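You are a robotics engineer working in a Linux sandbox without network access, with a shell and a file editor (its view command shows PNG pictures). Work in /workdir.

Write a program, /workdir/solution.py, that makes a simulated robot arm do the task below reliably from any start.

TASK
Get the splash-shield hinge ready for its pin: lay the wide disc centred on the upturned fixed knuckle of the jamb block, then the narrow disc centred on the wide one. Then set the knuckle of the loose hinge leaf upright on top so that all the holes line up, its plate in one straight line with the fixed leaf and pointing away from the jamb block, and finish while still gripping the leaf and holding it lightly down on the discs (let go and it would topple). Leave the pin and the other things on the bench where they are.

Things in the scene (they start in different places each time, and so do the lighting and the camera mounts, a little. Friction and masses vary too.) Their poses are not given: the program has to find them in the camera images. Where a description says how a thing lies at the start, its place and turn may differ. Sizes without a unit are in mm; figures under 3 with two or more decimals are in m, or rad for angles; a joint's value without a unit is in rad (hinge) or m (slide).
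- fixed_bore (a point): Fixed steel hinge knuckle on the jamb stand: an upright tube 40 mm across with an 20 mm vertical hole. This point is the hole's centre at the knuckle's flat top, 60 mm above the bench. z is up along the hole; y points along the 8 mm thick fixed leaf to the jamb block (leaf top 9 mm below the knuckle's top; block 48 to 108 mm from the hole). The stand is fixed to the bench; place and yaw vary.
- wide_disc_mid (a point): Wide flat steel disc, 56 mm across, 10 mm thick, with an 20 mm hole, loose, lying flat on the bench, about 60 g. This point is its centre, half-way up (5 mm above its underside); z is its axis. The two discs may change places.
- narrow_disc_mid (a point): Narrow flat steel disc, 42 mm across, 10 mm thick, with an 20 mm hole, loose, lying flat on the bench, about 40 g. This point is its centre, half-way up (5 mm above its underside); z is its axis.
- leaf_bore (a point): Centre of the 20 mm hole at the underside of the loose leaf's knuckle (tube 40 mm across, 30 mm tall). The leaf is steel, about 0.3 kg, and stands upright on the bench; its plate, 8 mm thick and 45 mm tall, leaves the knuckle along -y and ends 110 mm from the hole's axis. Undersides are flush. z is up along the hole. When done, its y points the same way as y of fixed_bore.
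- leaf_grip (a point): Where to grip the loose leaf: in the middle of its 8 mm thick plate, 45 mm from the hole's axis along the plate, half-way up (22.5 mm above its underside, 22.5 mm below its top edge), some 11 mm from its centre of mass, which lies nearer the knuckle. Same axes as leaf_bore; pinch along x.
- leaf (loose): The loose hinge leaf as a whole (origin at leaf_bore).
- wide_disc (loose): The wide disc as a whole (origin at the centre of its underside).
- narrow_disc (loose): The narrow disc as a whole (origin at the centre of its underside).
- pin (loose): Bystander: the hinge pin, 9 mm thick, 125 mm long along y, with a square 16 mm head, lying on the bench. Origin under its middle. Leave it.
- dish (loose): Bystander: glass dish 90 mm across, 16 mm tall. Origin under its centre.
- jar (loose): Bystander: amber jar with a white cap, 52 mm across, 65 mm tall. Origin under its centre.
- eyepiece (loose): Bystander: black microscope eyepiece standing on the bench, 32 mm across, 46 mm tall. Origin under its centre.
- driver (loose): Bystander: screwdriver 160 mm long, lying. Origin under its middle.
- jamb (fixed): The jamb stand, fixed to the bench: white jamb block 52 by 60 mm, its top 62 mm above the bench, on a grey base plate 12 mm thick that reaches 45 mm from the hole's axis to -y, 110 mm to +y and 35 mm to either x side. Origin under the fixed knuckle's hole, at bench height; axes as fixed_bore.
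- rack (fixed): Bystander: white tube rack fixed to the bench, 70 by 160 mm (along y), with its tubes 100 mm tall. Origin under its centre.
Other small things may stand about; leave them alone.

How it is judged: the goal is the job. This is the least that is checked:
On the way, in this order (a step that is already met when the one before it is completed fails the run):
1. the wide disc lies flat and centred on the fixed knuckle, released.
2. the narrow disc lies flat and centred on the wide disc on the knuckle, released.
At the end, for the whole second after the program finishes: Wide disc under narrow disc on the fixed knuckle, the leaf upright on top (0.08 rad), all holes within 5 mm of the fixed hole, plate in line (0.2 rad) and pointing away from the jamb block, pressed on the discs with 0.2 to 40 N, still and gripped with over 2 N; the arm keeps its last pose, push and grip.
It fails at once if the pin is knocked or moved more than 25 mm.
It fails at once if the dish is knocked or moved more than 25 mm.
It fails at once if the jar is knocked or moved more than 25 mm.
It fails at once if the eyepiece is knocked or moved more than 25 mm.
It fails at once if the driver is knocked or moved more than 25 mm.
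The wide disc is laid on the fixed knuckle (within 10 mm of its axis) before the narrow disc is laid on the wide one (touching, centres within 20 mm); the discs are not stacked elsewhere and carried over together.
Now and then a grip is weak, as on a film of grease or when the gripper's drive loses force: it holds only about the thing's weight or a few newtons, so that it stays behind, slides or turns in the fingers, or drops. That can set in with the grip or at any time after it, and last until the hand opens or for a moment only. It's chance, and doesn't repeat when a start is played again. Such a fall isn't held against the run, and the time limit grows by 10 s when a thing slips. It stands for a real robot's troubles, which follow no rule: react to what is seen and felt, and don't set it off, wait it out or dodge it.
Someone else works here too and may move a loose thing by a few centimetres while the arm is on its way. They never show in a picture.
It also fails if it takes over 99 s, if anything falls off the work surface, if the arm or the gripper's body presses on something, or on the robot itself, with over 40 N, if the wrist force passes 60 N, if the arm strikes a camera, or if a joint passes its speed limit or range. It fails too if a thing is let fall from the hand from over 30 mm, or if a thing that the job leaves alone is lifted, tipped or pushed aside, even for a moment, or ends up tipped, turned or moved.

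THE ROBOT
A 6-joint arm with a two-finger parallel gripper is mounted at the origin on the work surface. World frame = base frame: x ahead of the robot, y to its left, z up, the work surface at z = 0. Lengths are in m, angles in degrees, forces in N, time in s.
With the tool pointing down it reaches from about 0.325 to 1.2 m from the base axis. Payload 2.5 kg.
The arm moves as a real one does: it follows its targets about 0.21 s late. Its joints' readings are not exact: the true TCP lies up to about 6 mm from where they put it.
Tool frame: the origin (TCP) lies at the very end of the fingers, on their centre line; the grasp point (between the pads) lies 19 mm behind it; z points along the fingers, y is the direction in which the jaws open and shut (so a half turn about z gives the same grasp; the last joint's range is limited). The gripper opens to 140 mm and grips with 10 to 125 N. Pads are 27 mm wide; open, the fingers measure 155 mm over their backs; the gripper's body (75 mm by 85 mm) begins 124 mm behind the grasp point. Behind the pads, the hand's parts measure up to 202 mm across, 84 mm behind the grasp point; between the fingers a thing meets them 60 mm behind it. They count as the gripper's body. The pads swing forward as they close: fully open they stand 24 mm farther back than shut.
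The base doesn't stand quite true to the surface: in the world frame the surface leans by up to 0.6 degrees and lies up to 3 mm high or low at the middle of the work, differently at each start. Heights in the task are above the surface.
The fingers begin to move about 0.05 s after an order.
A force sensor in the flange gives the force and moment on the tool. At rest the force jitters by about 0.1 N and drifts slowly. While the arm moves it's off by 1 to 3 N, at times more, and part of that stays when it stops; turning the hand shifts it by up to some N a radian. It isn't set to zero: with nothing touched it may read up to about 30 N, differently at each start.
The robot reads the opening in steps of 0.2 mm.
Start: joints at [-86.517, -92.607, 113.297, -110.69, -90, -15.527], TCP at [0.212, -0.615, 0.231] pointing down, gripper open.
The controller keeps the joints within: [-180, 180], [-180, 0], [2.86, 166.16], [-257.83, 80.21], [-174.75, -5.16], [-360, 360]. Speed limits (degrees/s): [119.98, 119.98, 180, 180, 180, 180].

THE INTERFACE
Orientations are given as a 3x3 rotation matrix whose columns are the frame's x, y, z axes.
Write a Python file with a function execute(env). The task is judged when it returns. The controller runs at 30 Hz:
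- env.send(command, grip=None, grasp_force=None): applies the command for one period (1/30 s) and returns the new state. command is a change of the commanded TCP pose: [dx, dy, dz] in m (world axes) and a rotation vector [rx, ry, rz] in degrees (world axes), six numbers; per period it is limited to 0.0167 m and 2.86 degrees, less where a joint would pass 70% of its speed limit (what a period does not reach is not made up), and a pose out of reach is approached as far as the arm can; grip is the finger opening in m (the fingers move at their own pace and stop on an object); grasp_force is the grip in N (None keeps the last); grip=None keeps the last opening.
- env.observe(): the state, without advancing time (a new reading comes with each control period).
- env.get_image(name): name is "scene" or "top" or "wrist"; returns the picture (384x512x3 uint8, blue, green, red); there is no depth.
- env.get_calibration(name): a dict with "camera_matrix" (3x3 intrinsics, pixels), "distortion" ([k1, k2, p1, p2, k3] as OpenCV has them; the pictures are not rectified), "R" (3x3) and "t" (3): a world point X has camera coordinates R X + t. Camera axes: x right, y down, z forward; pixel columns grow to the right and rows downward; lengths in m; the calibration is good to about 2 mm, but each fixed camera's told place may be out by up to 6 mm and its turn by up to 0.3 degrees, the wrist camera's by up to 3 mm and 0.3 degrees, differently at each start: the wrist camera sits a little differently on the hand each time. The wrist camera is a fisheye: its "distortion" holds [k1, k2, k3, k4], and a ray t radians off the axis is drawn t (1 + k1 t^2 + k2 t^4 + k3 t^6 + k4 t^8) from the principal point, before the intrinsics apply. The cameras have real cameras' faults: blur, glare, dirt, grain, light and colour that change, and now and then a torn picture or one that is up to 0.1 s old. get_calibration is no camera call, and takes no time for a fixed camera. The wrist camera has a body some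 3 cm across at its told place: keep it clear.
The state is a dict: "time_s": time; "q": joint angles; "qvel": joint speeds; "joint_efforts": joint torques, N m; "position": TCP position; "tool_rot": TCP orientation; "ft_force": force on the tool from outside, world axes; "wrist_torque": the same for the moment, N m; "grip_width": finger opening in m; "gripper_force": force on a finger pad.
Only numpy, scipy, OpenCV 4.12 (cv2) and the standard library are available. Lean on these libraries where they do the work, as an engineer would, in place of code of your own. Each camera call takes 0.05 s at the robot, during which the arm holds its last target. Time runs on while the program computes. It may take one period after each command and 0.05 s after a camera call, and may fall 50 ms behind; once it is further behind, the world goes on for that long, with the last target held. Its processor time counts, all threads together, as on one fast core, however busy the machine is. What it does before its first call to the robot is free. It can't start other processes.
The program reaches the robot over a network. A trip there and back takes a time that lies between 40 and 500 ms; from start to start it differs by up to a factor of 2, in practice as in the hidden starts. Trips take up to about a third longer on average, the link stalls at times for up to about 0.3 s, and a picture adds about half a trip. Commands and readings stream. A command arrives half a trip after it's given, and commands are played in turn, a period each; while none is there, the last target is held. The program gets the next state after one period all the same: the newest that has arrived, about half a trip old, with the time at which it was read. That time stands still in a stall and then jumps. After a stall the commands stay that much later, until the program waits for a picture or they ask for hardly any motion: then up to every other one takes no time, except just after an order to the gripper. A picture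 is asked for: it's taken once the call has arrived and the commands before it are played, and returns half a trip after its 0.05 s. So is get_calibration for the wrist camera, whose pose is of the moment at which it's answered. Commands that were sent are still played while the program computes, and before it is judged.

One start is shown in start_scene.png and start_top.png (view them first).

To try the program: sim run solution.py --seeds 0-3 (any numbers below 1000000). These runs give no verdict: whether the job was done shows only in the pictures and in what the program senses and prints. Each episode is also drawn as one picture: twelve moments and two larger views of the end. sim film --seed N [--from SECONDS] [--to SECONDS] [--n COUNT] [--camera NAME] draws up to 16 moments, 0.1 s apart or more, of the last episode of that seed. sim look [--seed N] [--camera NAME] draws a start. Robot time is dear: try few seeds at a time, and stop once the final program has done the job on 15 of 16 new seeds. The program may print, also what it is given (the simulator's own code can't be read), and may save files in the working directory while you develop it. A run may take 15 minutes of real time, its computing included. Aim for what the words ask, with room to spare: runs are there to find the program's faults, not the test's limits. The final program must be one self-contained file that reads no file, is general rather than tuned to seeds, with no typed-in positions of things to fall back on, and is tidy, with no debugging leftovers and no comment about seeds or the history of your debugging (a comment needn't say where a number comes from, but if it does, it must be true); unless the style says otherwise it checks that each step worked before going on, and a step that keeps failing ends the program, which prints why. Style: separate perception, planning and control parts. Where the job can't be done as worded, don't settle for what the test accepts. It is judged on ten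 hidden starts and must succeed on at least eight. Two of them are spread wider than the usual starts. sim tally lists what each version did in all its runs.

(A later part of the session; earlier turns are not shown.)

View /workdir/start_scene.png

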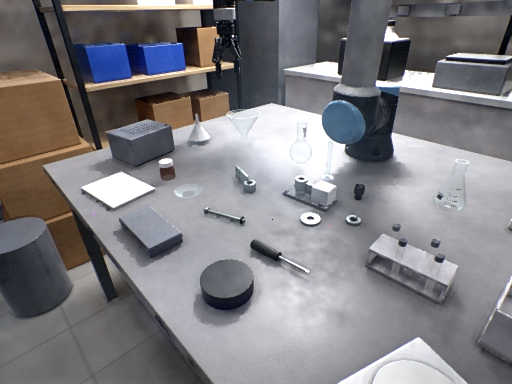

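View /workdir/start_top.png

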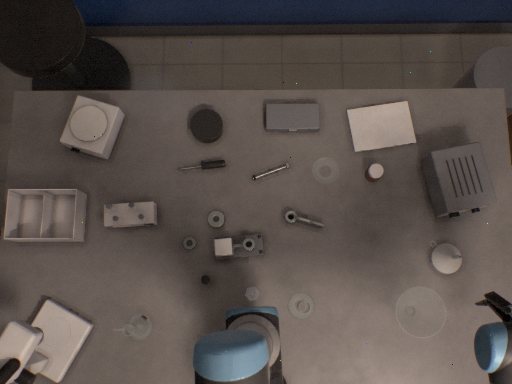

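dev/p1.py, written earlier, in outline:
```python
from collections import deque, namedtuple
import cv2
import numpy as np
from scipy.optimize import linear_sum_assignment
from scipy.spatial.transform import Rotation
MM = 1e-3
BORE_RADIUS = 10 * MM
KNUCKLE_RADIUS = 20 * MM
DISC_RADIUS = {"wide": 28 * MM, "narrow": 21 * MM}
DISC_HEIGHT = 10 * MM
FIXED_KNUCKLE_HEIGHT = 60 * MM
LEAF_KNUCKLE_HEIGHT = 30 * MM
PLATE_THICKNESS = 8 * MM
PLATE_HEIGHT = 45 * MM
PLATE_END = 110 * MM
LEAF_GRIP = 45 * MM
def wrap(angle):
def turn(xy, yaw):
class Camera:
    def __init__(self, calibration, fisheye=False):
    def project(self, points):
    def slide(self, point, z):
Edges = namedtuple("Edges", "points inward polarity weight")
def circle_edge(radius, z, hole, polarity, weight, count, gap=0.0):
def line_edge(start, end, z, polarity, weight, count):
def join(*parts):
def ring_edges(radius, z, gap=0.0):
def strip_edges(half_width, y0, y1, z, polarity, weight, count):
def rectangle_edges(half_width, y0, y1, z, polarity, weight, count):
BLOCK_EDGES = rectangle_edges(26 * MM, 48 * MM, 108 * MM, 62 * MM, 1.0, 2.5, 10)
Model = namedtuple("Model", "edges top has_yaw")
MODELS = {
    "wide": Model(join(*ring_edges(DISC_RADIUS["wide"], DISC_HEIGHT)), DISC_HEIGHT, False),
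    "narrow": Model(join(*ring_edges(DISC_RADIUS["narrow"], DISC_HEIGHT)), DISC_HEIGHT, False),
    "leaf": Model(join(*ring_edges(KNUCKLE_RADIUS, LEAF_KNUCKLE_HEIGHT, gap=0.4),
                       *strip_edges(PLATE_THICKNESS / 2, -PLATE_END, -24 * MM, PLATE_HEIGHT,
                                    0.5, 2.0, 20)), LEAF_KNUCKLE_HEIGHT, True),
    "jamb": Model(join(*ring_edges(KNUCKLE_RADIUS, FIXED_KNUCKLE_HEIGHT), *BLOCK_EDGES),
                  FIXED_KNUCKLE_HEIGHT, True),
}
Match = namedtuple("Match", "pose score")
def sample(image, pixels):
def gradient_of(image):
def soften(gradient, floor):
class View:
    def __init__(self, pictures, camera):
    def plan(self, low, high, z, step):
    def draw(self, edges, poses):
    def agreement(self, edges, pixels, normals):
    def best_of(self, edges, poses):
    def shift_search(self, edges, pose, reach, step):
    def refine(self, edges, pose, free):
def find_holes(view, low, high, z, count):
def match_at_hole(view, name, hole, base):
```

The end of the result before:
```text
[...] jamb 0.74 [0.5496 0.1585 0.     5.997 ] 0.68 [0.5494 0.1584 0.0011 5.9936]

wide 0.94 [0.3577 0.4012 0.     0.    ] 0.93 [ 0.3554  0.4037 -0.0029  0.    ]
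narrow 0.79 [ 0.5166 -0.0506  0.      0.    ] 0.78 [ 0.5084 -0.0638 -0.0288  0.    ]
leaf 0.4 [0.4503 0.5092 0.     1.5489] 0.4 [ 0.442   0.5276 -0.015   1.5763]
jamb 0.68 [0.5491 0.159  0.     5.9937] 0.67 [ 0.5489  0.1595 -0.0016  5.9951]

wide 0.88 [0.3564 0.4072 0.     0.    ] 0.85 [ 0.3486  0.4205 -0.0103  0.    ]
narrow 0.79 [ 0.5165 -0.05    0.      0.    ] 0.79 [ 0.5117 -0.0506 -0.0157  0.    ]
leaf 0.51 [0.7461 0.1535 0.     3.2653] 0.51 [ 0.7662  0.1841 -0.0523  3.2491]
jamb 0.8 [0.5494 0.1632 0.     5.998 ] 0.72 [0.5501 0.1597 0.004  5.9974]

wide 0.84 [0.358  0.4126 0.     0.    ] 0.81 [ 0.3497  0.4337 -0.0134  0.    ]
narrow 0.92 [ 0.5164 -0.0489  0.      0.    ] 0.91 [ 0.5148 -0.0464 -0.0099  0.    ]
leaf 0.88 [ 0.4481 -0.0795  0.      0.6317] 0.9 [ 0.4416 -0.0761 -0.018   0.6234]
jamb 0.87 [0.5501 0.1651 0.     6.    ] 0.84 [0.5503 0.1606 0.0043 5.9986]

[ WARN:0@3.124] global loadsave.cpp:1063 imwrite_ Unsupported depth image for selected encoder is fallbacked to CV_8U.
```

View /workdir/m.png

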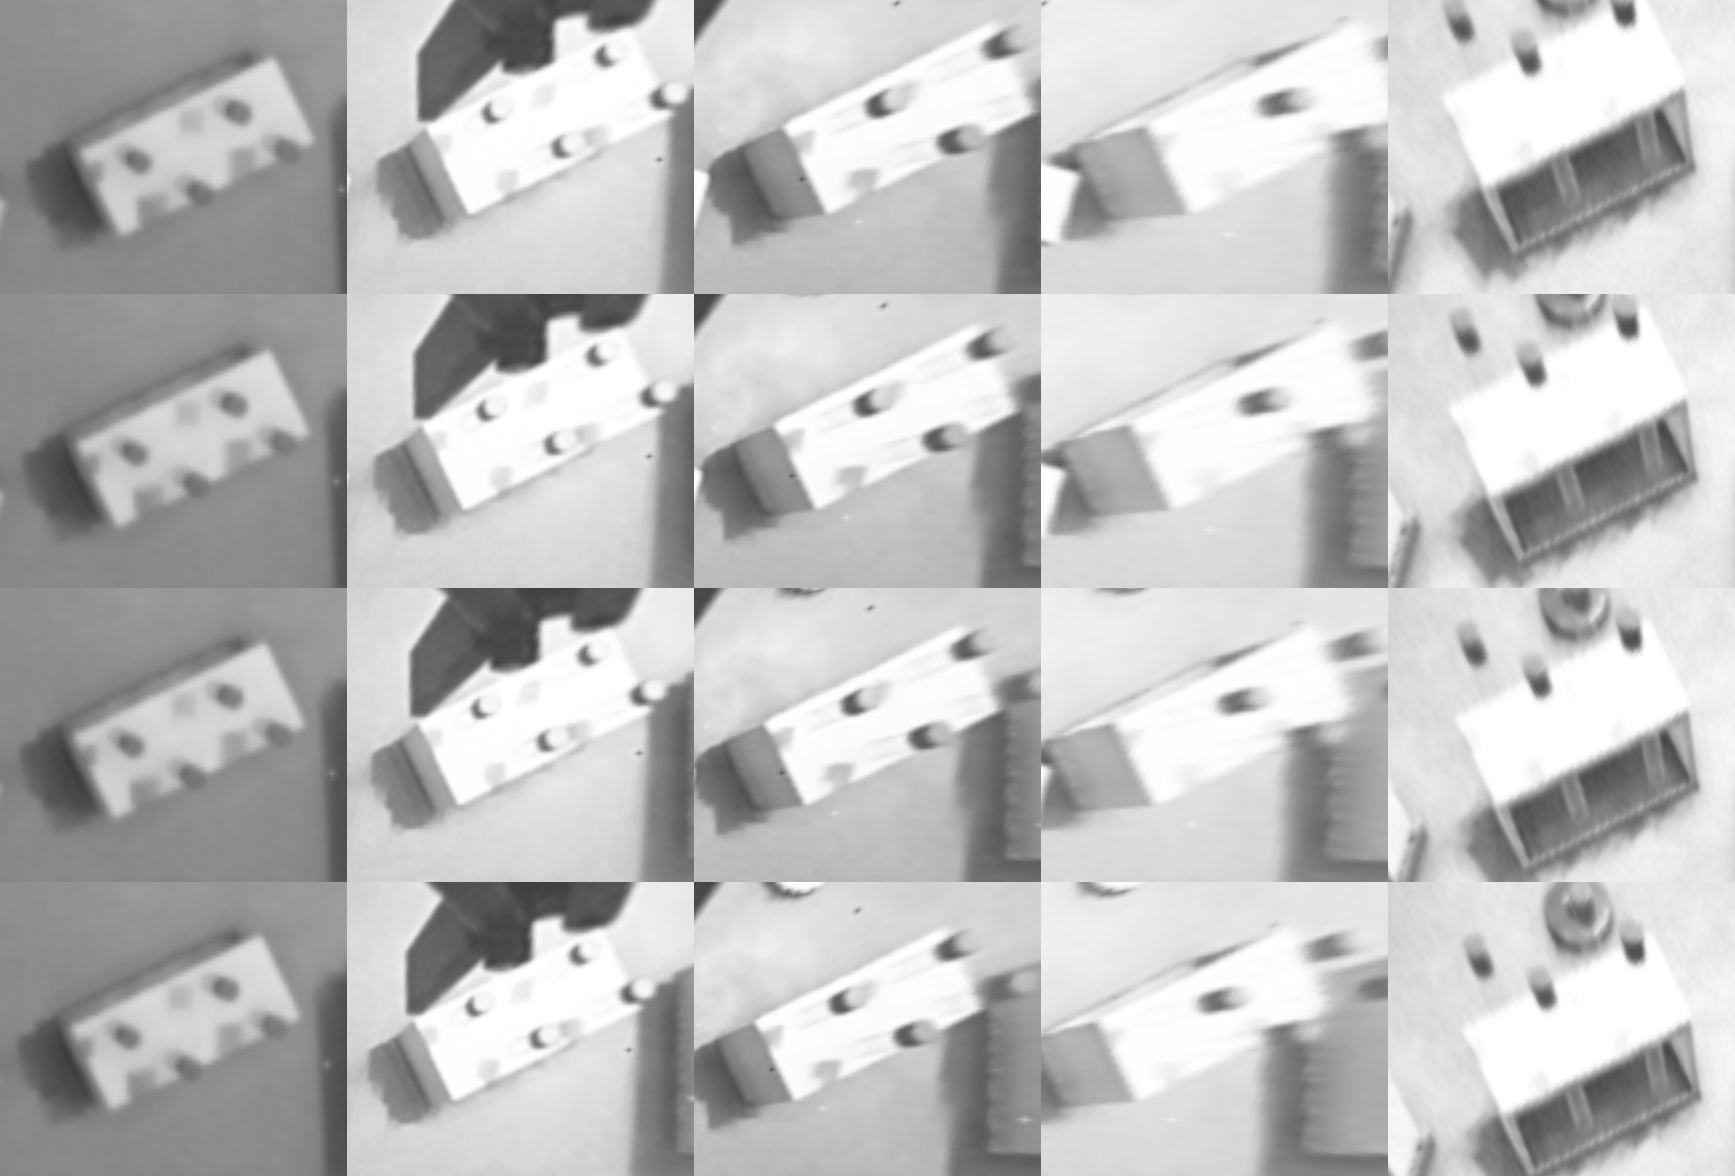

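```bash
cd /workdir; cat > dev/wrap.py <<'E'

# ---- development recorder ----
import pickle as _pk, time as _time
class _Rec:
    def __init__(s,env): s.e=env; s.log=[]; s.t=0
    def send(s,c,grip=None,grasp_force=None):
        st=s.e.send(c,grip=grip,grasp_force=grasp_force); s.t=st['time_s']; s.log.append(('s',list(c),grip,grasp_force,st)); return st
    def observe(s):
        st=s.e.observe(); s.t=st['time_s']; s.log.append(('o',st)); return st
    def get_image(s,n):
        im=s.e.get_image(n); s.log.append(('i',n,im,s.t)); return im
    def get_calibration(s,n):
        c=s.e.get_calibration(n); s.log.append(('c',n,c)); return c
_execute=execute
_R=None
def execute(env):
    global _R
    r=_R=_Rec(env)
    np.set_printoptions(precision=4,suppress=True,linewidth=160)
    try: _execute(r)
    finally:
        name='dev/d/run_%d.pk'%int(_time.time()*10%1e7)
        print('log',name)
        _pk.dump(r.log,open(name,'wb'))
E
cat dev/p1.py > dev/probe2.py; cat >> dev/probe2.py <<'E'
def execute(env):
    s=env.observe()
    P=np.r_[s['position'],np.arctan2(s['tool_rot'][1,0],s['tool_rot'][0,0])]
    def step(d,**k):
        nonlocal P,s
        P=P+d; s=env.send([*d[:3],0,0,np.degrees(d[3])],**k)
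    def wait(n,**k):
        for i in range(n): step(np.zeros(4),**(k if i==0 else {}))
    def move(p,v=0.25,w=20,**k):
        d=np.array(p)-P
        n=int(30*max(np.linalg.norm(d[:3])/v,abs(d[3])/0.8,0.3)*1.3)
        for u in np.diff((1-np.cos(np.linspace(0,np.pi,n+1)))/2): step(d*u,**k)
        wait(w)
    def look():
        ims=[env.get_image('wrist') for i in range(3)]
        return View(ims,Camera(env.get_calibration('wrist'),True))
    def touch(v,zmin):
        f0=s['ft_force'][2]; print('touch v',v,'w',s['grip_width'])
        while P[2]>zmin:
            step(np.array([0,0,-v/30,0]))
            if s['ft_force'][2]-f0>4: break
        z=s['position'][2]
        print(' trig',s['time_s'],P[2],z,s['ft_force'][2]-f0)
        for i in range(14):
            wait(1); print('   %.3f %.5f %.5f %.2f'%(s['time_s'],P[2],s['position'][2],s['ft_force'][2]-f0))
            if s['ft_force'][2]-f0>30: break
        move([*P[:2],z+0.003,P[3]],w=10)
        return z
    move([0.5,-0.3,0.231,0.3],w=0)
    move([0.40,0.40,0.14,0.3],grip=0.076); v=look()
    m=find_parts(v,['wide'],(0.3,0.33),(0.45,0.47),0.005,3)['wide']; print(m)
    x,y=m.pose[:2]
    move([x,y,0.035,0.3]); look()
    move([x,y,0.012,0.3])
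    z=touch(0.005,-0.015)
    wait(1,grip=0.1); wait(15)
    z2=touch(0.005,-0.015)
    move([x,y,z+0.0035,0.3]); look()
    wait(1,grip=0.0,grasp_force=40)
    for i in range(8): wait(3); print(s['time_s'],s['grip_width'],s['gripper_force'],s['ft_force'])
    look()
    move([x,y,0.125,0.3]); look()
    yaw=np.pi/2-0.285
    move([*(np.array([0.549,0.159])-turn([0.07,0],yaw)),0.125,yaw],w=0)
    move([*P[:2],0.095,yaw]); v=look()
    j=find_parts(v,['jamb'],(0.5,0.1),(0.6,0.2),0.007,3)['jamb']; j=v.refine(MODELS['jamb'].edges,j.pose,[0,1,3]); print(j)
    h=v.shift_search(MODELS['wide'].edges,np.r_[P[:2],P[2]-0.001,0],0.008,0.001); h=v.refine(MODELS['wide'].edges,h.pose,[0,1]); print(h,P)
    t=P[:2]+j.pose[:2]-h.pose[:2]
    move([*t,0.095,yaw],w=0); move([*t,0.075,yaw]); look()
    z=touch(0.005,0.05)
    move([*t,z+0.0003,yaw],w=10); wait(20,grip=0.07)
    move([*t,0.095,yaw],w=0);move([*(np.array([0.549,0.159])-turn([0.07,0],yaw)),0.095,yaw]); v=look()
    h=v.shift_search(MODELS['wide'].edges,j.pose+[0,0,0.06,0],0.008,0.001); h=v.refine(MODELS['wide'].edges,h.pose,[0,1]); print(h)
    yaw=np.pi/2+0.63
    g=np.array([0.448,-0.080])-turn([0.045,0],yaw)
    move([*g,0.12,yaw],grip=0.036); v=look()
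    move([*g,0.065,yaw]); v=look()
    l=find_parts(v,['leaf'],(0.4,-0.12),(0.5,-0.03),0.005,3)['leaf']; print(l)
    l=v.refine(MODELS['leaf'].edges,l.pose,[0,1,3]); print(l)
    if l.score<0.5: return
    yaw=wrap(l.pose[3]+np.pi/2); g=l.pose[:2]-turn([0.045,0],yaw)
    move([*g,0.065,yaw],w=0); move([*g,0.016,yaw]); look()
    z=touch(0.008,-0.015)
    move([*g,z+0.006,yaw],w=10); wait(25,grip=0,grasp_force=80); look(); print(s)
    move([*g,0.03,yaw]); look(); print(s['ft_force'],s['wrist_torque'])
    move([*g,0.11,yaw]); look(); env.get_image('scene'); env.get_calibration('scene')
    yaw=np.pi/2-0.285
    move([*(j.pose[:2]-turn([0.105,0],yaw)),0.11,yaw]); look()
    move([*(j.pose[:2]-turn([0.045,0],yaw)),0.11,yaw],w=0)
    move([*P[:2],0.09,yaw]); look()
    touch(0.005,0.07); look(); env.get_image('scene')
E
cat dev/wrap.py >> dev/probe2.py; sim run dev/probe2.py --seeds 0
```

```text
seed 0: stopped at 43.76 s: the force at the wrist passed 60 N (43.76 s, 0.08 s of it while the program computed)
  peaks (forces smoothed over 0.04 s; joint_speed as a share of its limit): {'wrist_N': 63.62, 'joint_speed': 0.46}
  printed:
    Match(pose=array([0.3631, 0.3939, 0.005 , 0.    ]), score=0.7512052303801404)
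    touch v 0.005 w 0.075888
     trig 13.3 -0.0036666666666666787 -0.0022627660049509765 8.471158462464976
       13.342 -0.00367 -0.00235 17.70
       13.375 -0.00367 -0.00242 23.67
       13.400 -0.00367 -0.00245 28.37
       13.442 -0.00367 -0.00251 35.23
    touch v 0.005 w 0.099944
     trig 16.5333 -0.00859609933828431 -0.007184871819153001 10.562732065022882
       16.575 -0.00860 -0.00728 18.46
       16.608 -0.00860 -0.00734 24.26
       16.633 -0.00860 -0.00738 28.99
       16.667 -0.00860 -0.00743 34.64
    19.0333 0.09771200000000001 0.0 [ -1.4253   6.8082 -20.9733]
    19.1333 0.073408 0.0 [ -1.1462   6.9076 -20.7877]
    19.2417 0.053816 38.917618319392204 [ -3.4942   6.7308 -11.8436]
    19.3417 0.053568000000000005 39.146432859124616 [ -2.677    7.0852 -12.8856]
    19.4417 0.053568000000000005 39.145026959013194 [ -2.6843   7.0539 -12.8216]
    19.5333 0.053568000000000005 39.14482627529651 [ -2.6608   6.9851 -12.9548]
    19.6417 0.053568000000000005 39.144496195949614 [ -2.691    7.267  -12.6528]
    19.7417 0.053568000000000005 39.143927295226604 [ -2.7742   6.8149 -12.7295]
    Match(pose=array([0.5485, 0.1566, 0.007 , 5.9789]), score=0.6224647971505102)
    Match(pose=array([0.5282, 0.091 , 0.094 , 0.    ]), score=0.4692780104207404) [0.5293 0.0918 0.095  1.2858]
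    touch v 0.005 w 0.053568000000000005
     trig 30.7833 0.05800000000000028 0.06014253597320912 7.233211451202603
       30.808 0.05800 0.06011 8.82
       30.850 0.05800 0.06007 11.58
       30.875 0.05800 0.06005 13.40
       30.917 0.05800 0.06000 16.19
       30.942 0.05800 0.05999 18.09
       30.983 0.05800 0.05994 20.67
       31.017 0.05800 0.05990 22.69
       31.042 0.05800 0.05988 24.16
       31.083 0.05800 0.05984 26.73
       31.117 0.05800 0.05982 27.93
       31.150 0.05800 0.05982 29.55
       31.175 0.05800 0.05979 29.72
       31.208 0.05800 0.05979 30.31
    Match(pose=array([0.5483, 0.1577, 0.067 , 5.9789]), score=0.6975731854281289)
    Match(pose=array([ 0.4491, -0.0795,  0.005 ,  0.6109]), score=0.6168146218050075)
    Match(pose=array([ 0.449 , -0.0796,  0.005 ,  0.6169]), score=0.6161041773384607)
    touch v 0.008 w 0.03596
     trig 43.6167 -0.0029333333333333286 -0.000831807285848668 8.746759777433347
       43.642 -0.00293 -0.00093 19.57
       43.683 -0.00293 -0.00105 39.55
    log dev/d/run_2164219.pk
seed 0 drawn, picture: /workdir/pics/film_2_0.png
1 run
```

```bash
cd /workdir; cat > dev/t3.py <<'E'
import sys,pickle,time; sys.path.insert(0,'dev')
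from p1 import *
L=pickle.load(open('dev/d/run_2164219.pk','rb'))
z=L[0][1]['position'][2]
for e in L:
    if e[0]=='s':
        z+=e[1][2]; s=e[4]; t=s['time_s']
        if 12.9<t<14.0 or 30.3<t<32 or 43.1<t: print('%.3f cmd %.2f z %.2f'%(t,z*1e3,s['position'][2]*1e3),s['ft_force'].round(1),s['wrist_torque'].round(2))
ims=[e[2] for e in L if e[0]=='i' and e[1]=='wrist']
print([round(float(np.abs(ims[i].astype(int)-ims[i+1]).mean()),1) for i in range(len(ims)-1)])
ims=[cv2.resize(i[100:260,160:360],None,fx=2.4,fy=2.4,interpolation=cv2.INTER_CUBIC) for i in ims[::3]]
while len(ims)%4: ims.append(ims[0]*0)
cv2.imwrite('m.png',np.vstack([np.hstack(ims[i:i+4]) for i in range(0,len(ims),4)]))
E
python3 dev/t3.py
```

View /workdir/m.png

```text
12.942 cmd -1.83 z -0.54 [ -1.6   6.8 -20.3] [0.03 0.08 0.01]
12.975 cmd -2.00 z -0.71 [ -1.3   6.7 -20.3] [0.01 0.08 0.01]
13.008 cmd -2.17 z -0.88 [ -1.1   6.6 -20.1] [0.02 0.07 0.01]
13.033 cmd -2.33 z -1.00 [ -1.4   6.8 -20.2] [0.03 0.08 0.01]
13.067 cmd -2.50 z -1.16 [ -1.    7.  -20.1] [0.03 0.08 0.02]
13.100 cmd -2.67 z -1.33 [ -1.3   7.1 -20.5] [0.04 0.08 0.01]
13.142 cmd -2.83 z -1.54 [ -1.4   6.7 -20.1] [0.03 0.08 0.01]
13.175 cmd -3.00 z -1.70 [ -1.7   7.  -20.2] [0.04 0.1  0.01]
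13.200 cmd -3.17 z -1.84 [ -1.6   6.9 -19.9] [0.03 0.1  0.03]
13.233 cmd -3.33 z -2.00 [ -1.6   6.9 -20.4] [0.02 0.08 0.02]
13.267 cmd -3.50 z -2.17 [ -2.3   6.5 -19.1] [0.05 0.19 0.02]
13.300 cmd -3.67 z -2.26 [ -5.7   4.  -11.3] [-0.35  1.56  0.19]
13.342 cmd -3.67 z -2.35 [-9.8  1.9 -2. ] [-0.96  2.98  0.36]
13.375 cmd -3.67 z -2.42 [-12.2   0.    3.9] [-1.39  4.01  0.47]
13.400 cmd -3.67 z -2.45 [-14.7  -1.4   8.6] [-1.7   4.74  0.57]
13.442 cmd -3.67 z -2.51 [-18.   -3.1  15.5] [-2.17  5.91  0.71]
13.467 cmd -3.58 z -2.54 [-19.3  -4.2  18.8] [-2.44  6.49  0.77]
13.500 cmd -3.32 z -2.57 [-20.8  -5.5  22.4] [-2.7   7.07  0.86]
13.533 cmd -2.91 z -2.58 [-21.8  -6.1  24.8] [-2.91  7.49  0.89]
13.567 cmd -2.38 z -2.59 [-23.1  -6.9  26.7] [-3.06  7.79  0.93]
13.600 cmd -1.78 z -2.60 [-23.1  -7.4  27.2] [-3.16  7.87  0.94]
13.633 cmd -1.15 z -2.58 [-22.2  -7.   25.2] [-3.12  7.59  0.9 ]
13.667 cmd -0.55 z -2.53 [-19.9  -5.7  20.1] [-2.89  6.82  0.83]
13.700 cmd -0.02 z -2.47 [-16.4  -3.7  11.7] [-2.48  5.49  0.67]
13.733 cmd 0.39 z -2.37 [-11.4  -0.6   0.3] [-1.85  3.73  0.47]
13.767 cmd 0.65 z -2.23 [ -6.    3.3 -12.8] [-0.99  1.6   0.22]
13.808 cmd 0.74 z -1.98 [ -2.5   6.9 -20.5] [0.03 0.09 0.01]
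13.833 cmd 0.74 z -1.75 [ -2.6   6.7 -20.7] [0.02 0.11 0.02]
13.875 cmd 0.74 z -1.26 [ -2.5   7.6 -20.1] [0.05 0.11 0.02]
13.908 cmd 0.74 z -0.87 [ -2.5   7.3 -19.9] [0.03 0.11 0.02]
13.933 cmd 0.74 z -0.60 [ -2.7   7.2 -20.3] [0.03 0.11 0.03]
13.975 cmd 0.74 z -0.20 [ -3.3   7.3 -19.6] [0.04 0.13 0.03]
30.342 cmd 60.17 z 61.51 [  0.4   0.6 -20.9] [-0.08 -0.14 -0.01]
30.383 cmd 60.00 z 61.38 [  0.4   0.7 -21.5] [-0.08 -0.15 -0.01]
30.408 cmd 59.83 z 61.34 [  0.5   0.5 -21.1] [-0.07 -0.16 -0.  ]
30.450 cmd 59.67 z 61.26 [  0.4   0.5 -21. ] [-0.1  -0.16 -0.01]
30.483 cmd 59.50 z 61.20 [  0.6   0.6 -20.8] [-0.09 -0.16 -0.01]
30.517 cmd 59.33 z 61.12 [  0.6   0.3 -20.8] [-0.08 -0.14 -0.  ]
30.542 cmd 59.17 z 61.04 [  0.5   0.4 -20.7] [-0.09 -0.14 -0.01]
30.575 cmd 59.00 z 60.93 [  0.3   0.  -21. ] [-0.09 -0.16 -0.  ]
30.608 cmd 58.83 z 60.80 [  0.6   0.4 -20.8] [-0.1  -0.16  0.  ]
30.642 cmd 58.67 z 60.67 [  0.2   0.5 -20.9] [-0.09 -0.14 -0.01]
30.683 cmd 58.50 z 60.49 [  0.    0.5 -20.4] [-0.09 -0.13  0.01]
30.708 cmd 58.33 z 60.39 [  0.1   0.5 -20.1] [-0.1  -0.12 -0.01]
30.750 cmd 58.17 z 60.21 [ -0.9   0.5 -17.6] [-0.15  0.1  -0.01]
30.783 cmd 58.00 z 60.14 [ -1.    0.9 -14. ] [-0.07  0.4  -0.01]
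30.808 cmd 58.00 z 60.11 [ -1.7   0.7 -12.4] [-0.06  0.51  0.  ]
30.850 cmd 58.00 z 60.07 [-1.8  0.7 -9.6] [-0.04  0.77 -0.01]
30.875 cmd 58.00 z 60.05 [-2.6  0.3 -7.8] [-0.05  0.94  0.01]
30.917 cmd 58.00 z 60.00 [-3.4  0.2 -5. ] [-0.05  1.18  0.  ]
30.942 cmd 58.00 z 59.99 [-4.2  0.  -3.1] [-0.04  1.33  0.  ]
30.983 cmd 58.00 z 59.94 [-4.4  0.1 -0.5] [-0.02  1.56 -0.  ]
31.017 cmd 58.00 z 59.90 [-4.7  0.2  1.5] [-0.03  1.75 -0.01]
31.042 cmd 58.00 z 59.88 [-5.  -0.   2.9] [-0.03  1.88  0.  ]
31.083 cmd 58.00 z 59.84 [-5.8  0.1  5.5] [-0.02  2.09  0.  ]
31.117 cmd 58.00 z 59.82 [-6.  -0.   6.7] [-0.01  2.24 -0.  ]
31.150 cmd 58.00 z 59.82 [-6.   0.1  8.3] [0.  2.3 0. ]
31.175 cmd 58.00 z 59.79 [-6.   0.5  8.5] [-0.01  2.33  0.01]
31.208 cmd 58.00 z 59.79 [-6.5  0.2  9.1] [-0.   2.4  0. ]
31.242 cmd 58.10 z 59.78 [-6.2  0.4  9.2] [-0.    2.42  0.  ]
31.283 cmd 58.41 z 59.77 [-6.1  0.3  9.7] [-0.01  2.46 -0.  ]
31.317 cmd 58.89 z 59.78 [-6.2  0.4 10. ] [ 0.01  2.46 -0.01]
31.342 cmd 59.50 z 59.77 [-6.5  0.1 10.2] [-0.01  2.48  0.  ]
31.383 cmd 60.21 z 59.77 [-6.3  0.4 10.1] [-0.01  2.51 -0.01]
31.417 cmd 60.94 z 59.79 [-5.5  0.2  8.7] [ 0.02  2.28 -0.  ]
31.442 cmd 61.64 z 59.82 [-4.5  0.3  6.5] [ 0.05  1.85 -0.01]
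31.483 cmd 62.26 z 59.90 [-1.1  0.7 -0.6] [ 0.1   0.56 -0.  ]
31.517 cmd 62.73 z 59.99 [ 2.6  0.9 -8.8] [ 0.16 -0.86  0.  ]
31.542 cmd 63.04 z 60.07 [  2.    0.3 -12.3] [-0.06 -0.7  -0.02]
31.575 cmd 63.14 z 60.15 [  0.6  -0.2 -16.6] [-0.09 -0.43 -0.03]
31.617 cmd 63.14 z 60.30 [ -0.4  -0.1 -20.3] [-0.09 -0.14  0.  ]
31.650 cmd 63.14 z 60.54 [ -0.4   0.1 -20.9] [-0.09 -0.09  0.01]
31.683 cmd 63.14 z 60.91 [  0.1   0.5 -21.1] [-0.1  -0.13 -0.01]
31.717 cmd 63.14 z 61.32 [  0.    0.8 -21. ] [-0.08 -0.14 -0.01]
31.750 cmd 63.14 z 61.73 [ -0.3   0.7 -20.8] [-0.09 -0.13 -0.01]
31.783 cmd 63.14 z 62.08 [  0.1   0.6 -21. ] [-0.09 -0.13  0.  ]
31.817 cmd 63.14 z 62.33 [  0.2   0.4 -20.5] [-0.08 -0.13  0.  ]
31.842 cmd 63.14 z 62.51 [ -0.    0.5 -20.9] [-0.09 -0.14  0.  ]
31.875 cmd 63.14 z 62.66 [  0.3   0.4 -20.9] [-0.08 -0.15 -0.  ]
31.917 cmd 63.14 z 62.81 [  0.3   0.5 -21. ] [-0.1  -0.15  0.01]
31.942 cmd 63.09 z 62.87 [  0.4   0.5 -21.1] [-0.09 -0.15 -0.  ]
31.983 cmd 62.93 z 62.95 [  0.5   0.5 -21. ] [-0.1  -0.16  0.  ]
43.117 cmd 1.07 z 3.13 [  5.6  -2.1 -19.7] [-0.   -0.35  0.03]
43.150 cmd 0.80 z 2.86 [  6.1  -1.9 -20. ] [ 0.   -0.37  0.04]
43.175 cmd 0.53 z 2.67 [  6.4  -2.  -20.1] [ 0.02 -0.36  0.04]
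43.208 cmd 0.27 z 2.40 [  5.8  -1.7 -20.4] [ 0.03 -0.37  0.03]
43.250 cmd 0.00 z 2.07 [  5.9  -1.5 -20.1] [ 0.03 -0.37  0.04]
43.275 cmd -0.27 z 1.87 [  6.   -1.6 -19.8] [ 0.03 -0.37  0.03]
43.317 cmd -0.53 z 1.53 [  5.8  -1.3 -20. ] [ 0.02 -0.36  0.03]
43.342 cmd -0.80 z 1.34 [  5.6  -1.4 -20.4] [ 0.03 -0.36  0.04]
43.375 cmd -1.07 z 1.06 [  5.6  -1.2 -20.8] [ 0.04 -0.35  0.04]
43.417 cmd -1.33 z 0.74 [  5.5  -1.3 -20.7] [ 0.02 -0.35  0.03]
43.450 cmd -1.60 z 0.47 [  5.5  -1.3 -20.5] [ 0.03 -0.36  0.04]
43.475 cmd -1.87 z 0.27 [  5.5  -1.4 -20.1] [ 0.02 -0.34  0.02]
43.517 cmd -2.13 z -0.05 [  5.6  -1.2 -20.4] [ 0.03 -0.36  0.04]
43.550 cmd -2.40 z -0.33 [  5.2  -1.4 -20.6] [ 0.03 -0.34  0.03]
43.583 cmd -2.67 z -0.60 [  5.5  -1.6 -20.4] [ 0.02 -0.36  0.03]
43.617 cmd -2.93 z -0.83 [  3.7   0.4 -11. ] [0.97 0.31 0.09]
43.642 cmd -2.93 z -0.93 [-1.1  3.6 -0.2] [2.2  1.85 0.18]
43.683 cmd -2.93 z -1.05 [-10.9   9.   19.8] [4.19 5.07 0.22]
43.708 cmd -2.83 z -1.10 [-15.2  11.9  30.4] [5.32 6.81 0.22]
[2.2, 2.2, 35.2, 2.5, 6.7, 22.7, 2.1, 2.1, 9.8, 7.6, 7.6, 32.8, 5.5, 14.2, 41.1, 2.3, 2.3, 21.2, 11.9, 23.6, 43.7, 4.4, 16.0, 46.3, 2.4, 2.4, 21.4, 31.0, 21.0, 16.8, 2.4, 2.4]
```

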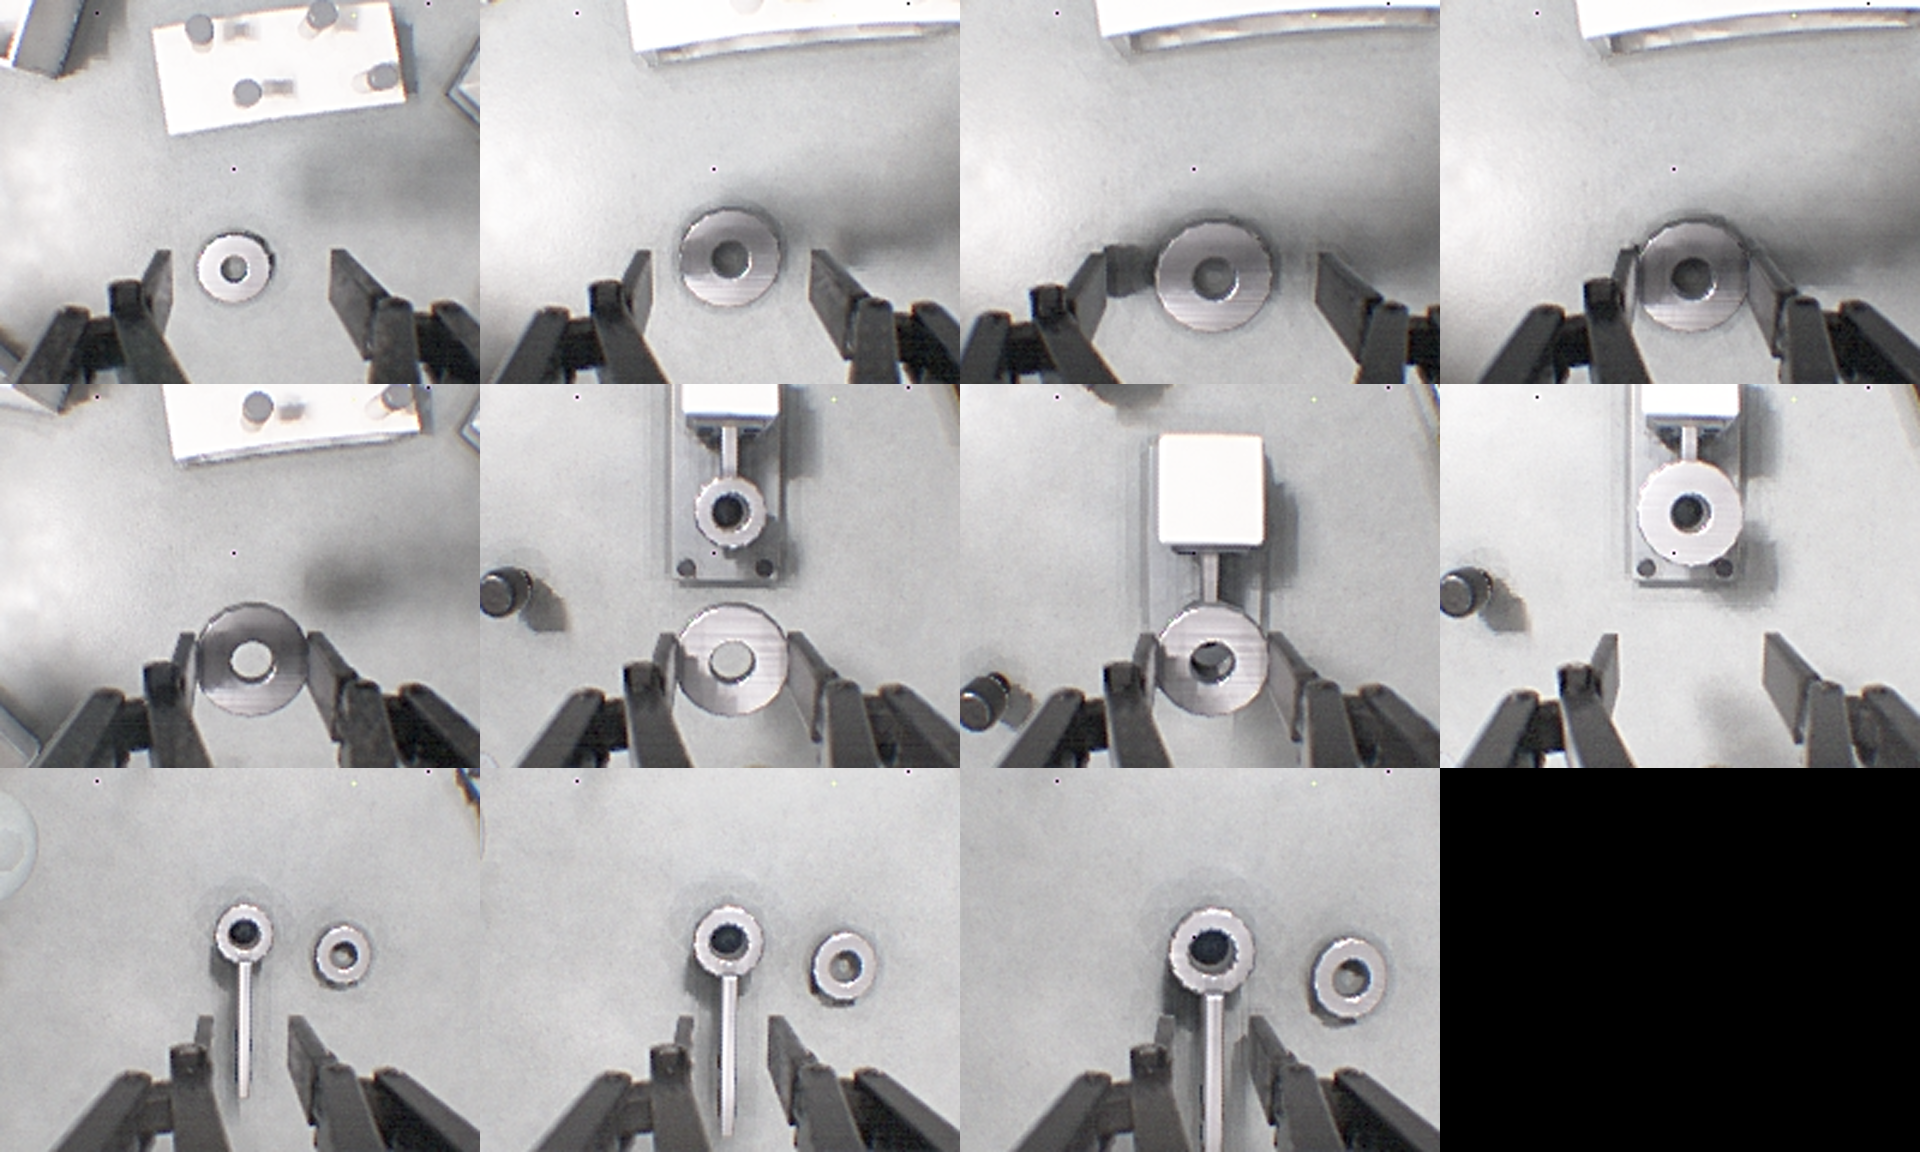

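```bash
cd /workdir; cat > dev/t4.py <<'E'
import sys,pickle,time; sys.path.insert(0,'dev')
from p1 import *
L=pickle.load(open('dev/d/run_2164219.pk','rb'))
V=[];ims=[];I=[]
for e in L:
    if e[0]=='i': ims.append(e[2])
    if e[0]=='c': V.append(View(ims,Camera(e[2],True))); I.append(ims); print([round(i.mean(),1) for i in ims]); ims=[]
c=[(1,.363,.394,.0134),(3,.363,.394,.0134),(4,.363,.394,.134),(5,.5282,.091,.107),(5,.5485,.1566,.063),(6,.5495,.1575,.087),(7,.5483,.1577,.073),(10,.449,-.0796,.03)]
o=[]
for k,x,y,z in c:
    cam=V[k].camera
    t=np.arange(-.04,.04,.00018); g=np.stack(np.broadcast_arrays(x+t[:,None],y+t[None],z),-1)
    im=cv2.remap(np.median(I[k],0).astype(np.uint8),cam.project(g).astype(np.float32),None,cv2.INTER_CUBIC)
    for r in (10,20 if k==10 or z==.063 else 28):
        for a in np.arange(0,6.28,.26): cv2.circle(im,(int(222+r/.18*np.cos(a)),int(222+r/.18*np.sin(a))),1,(0,0,255),-1)
    o.append(im)
cv2.imwrite('m.png',np.vstack([np.hstack(o[:4]),np.hstack(o[4:])]))
cv2.imwrite('m2.png',np.vstack([np.hstack(I[k]) for k in (6,7,9)]))
E
python3 dev/t4.py
```

View /workdir/m.png

View /workdir/m2.png

```text
[np.float64(138.8), np.float64(138.8), np.float64(138.8)]
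[np.float64(156.6), np.float64(157.7), np.float64(151.3)]
[np.float64(149.0), np.float64(149.1), np.float64(149.0)]
[np.float64(149.8), np.float64(157.1), np.float64(149.8)]
[np.float64(141.2), np.float64(146.3), np.float64(160.4)]
[np.float64(154.4), np.float64(154.4), np.float64(154.5)]
[np.float64(153.7), np.float64(165.4), np.float64(141.9)]
[np.float64(173.8), np.float64(170.0), np.float64(154.1)]
[np.float64(147.1), np.float64(147.2), np.float64(147.1)]
[np.float64(158.6), np.float64(127.6), np.float64(148.5)]
[np.float64(151.0), np.float64(150.9), np.float64(150.9)]
```

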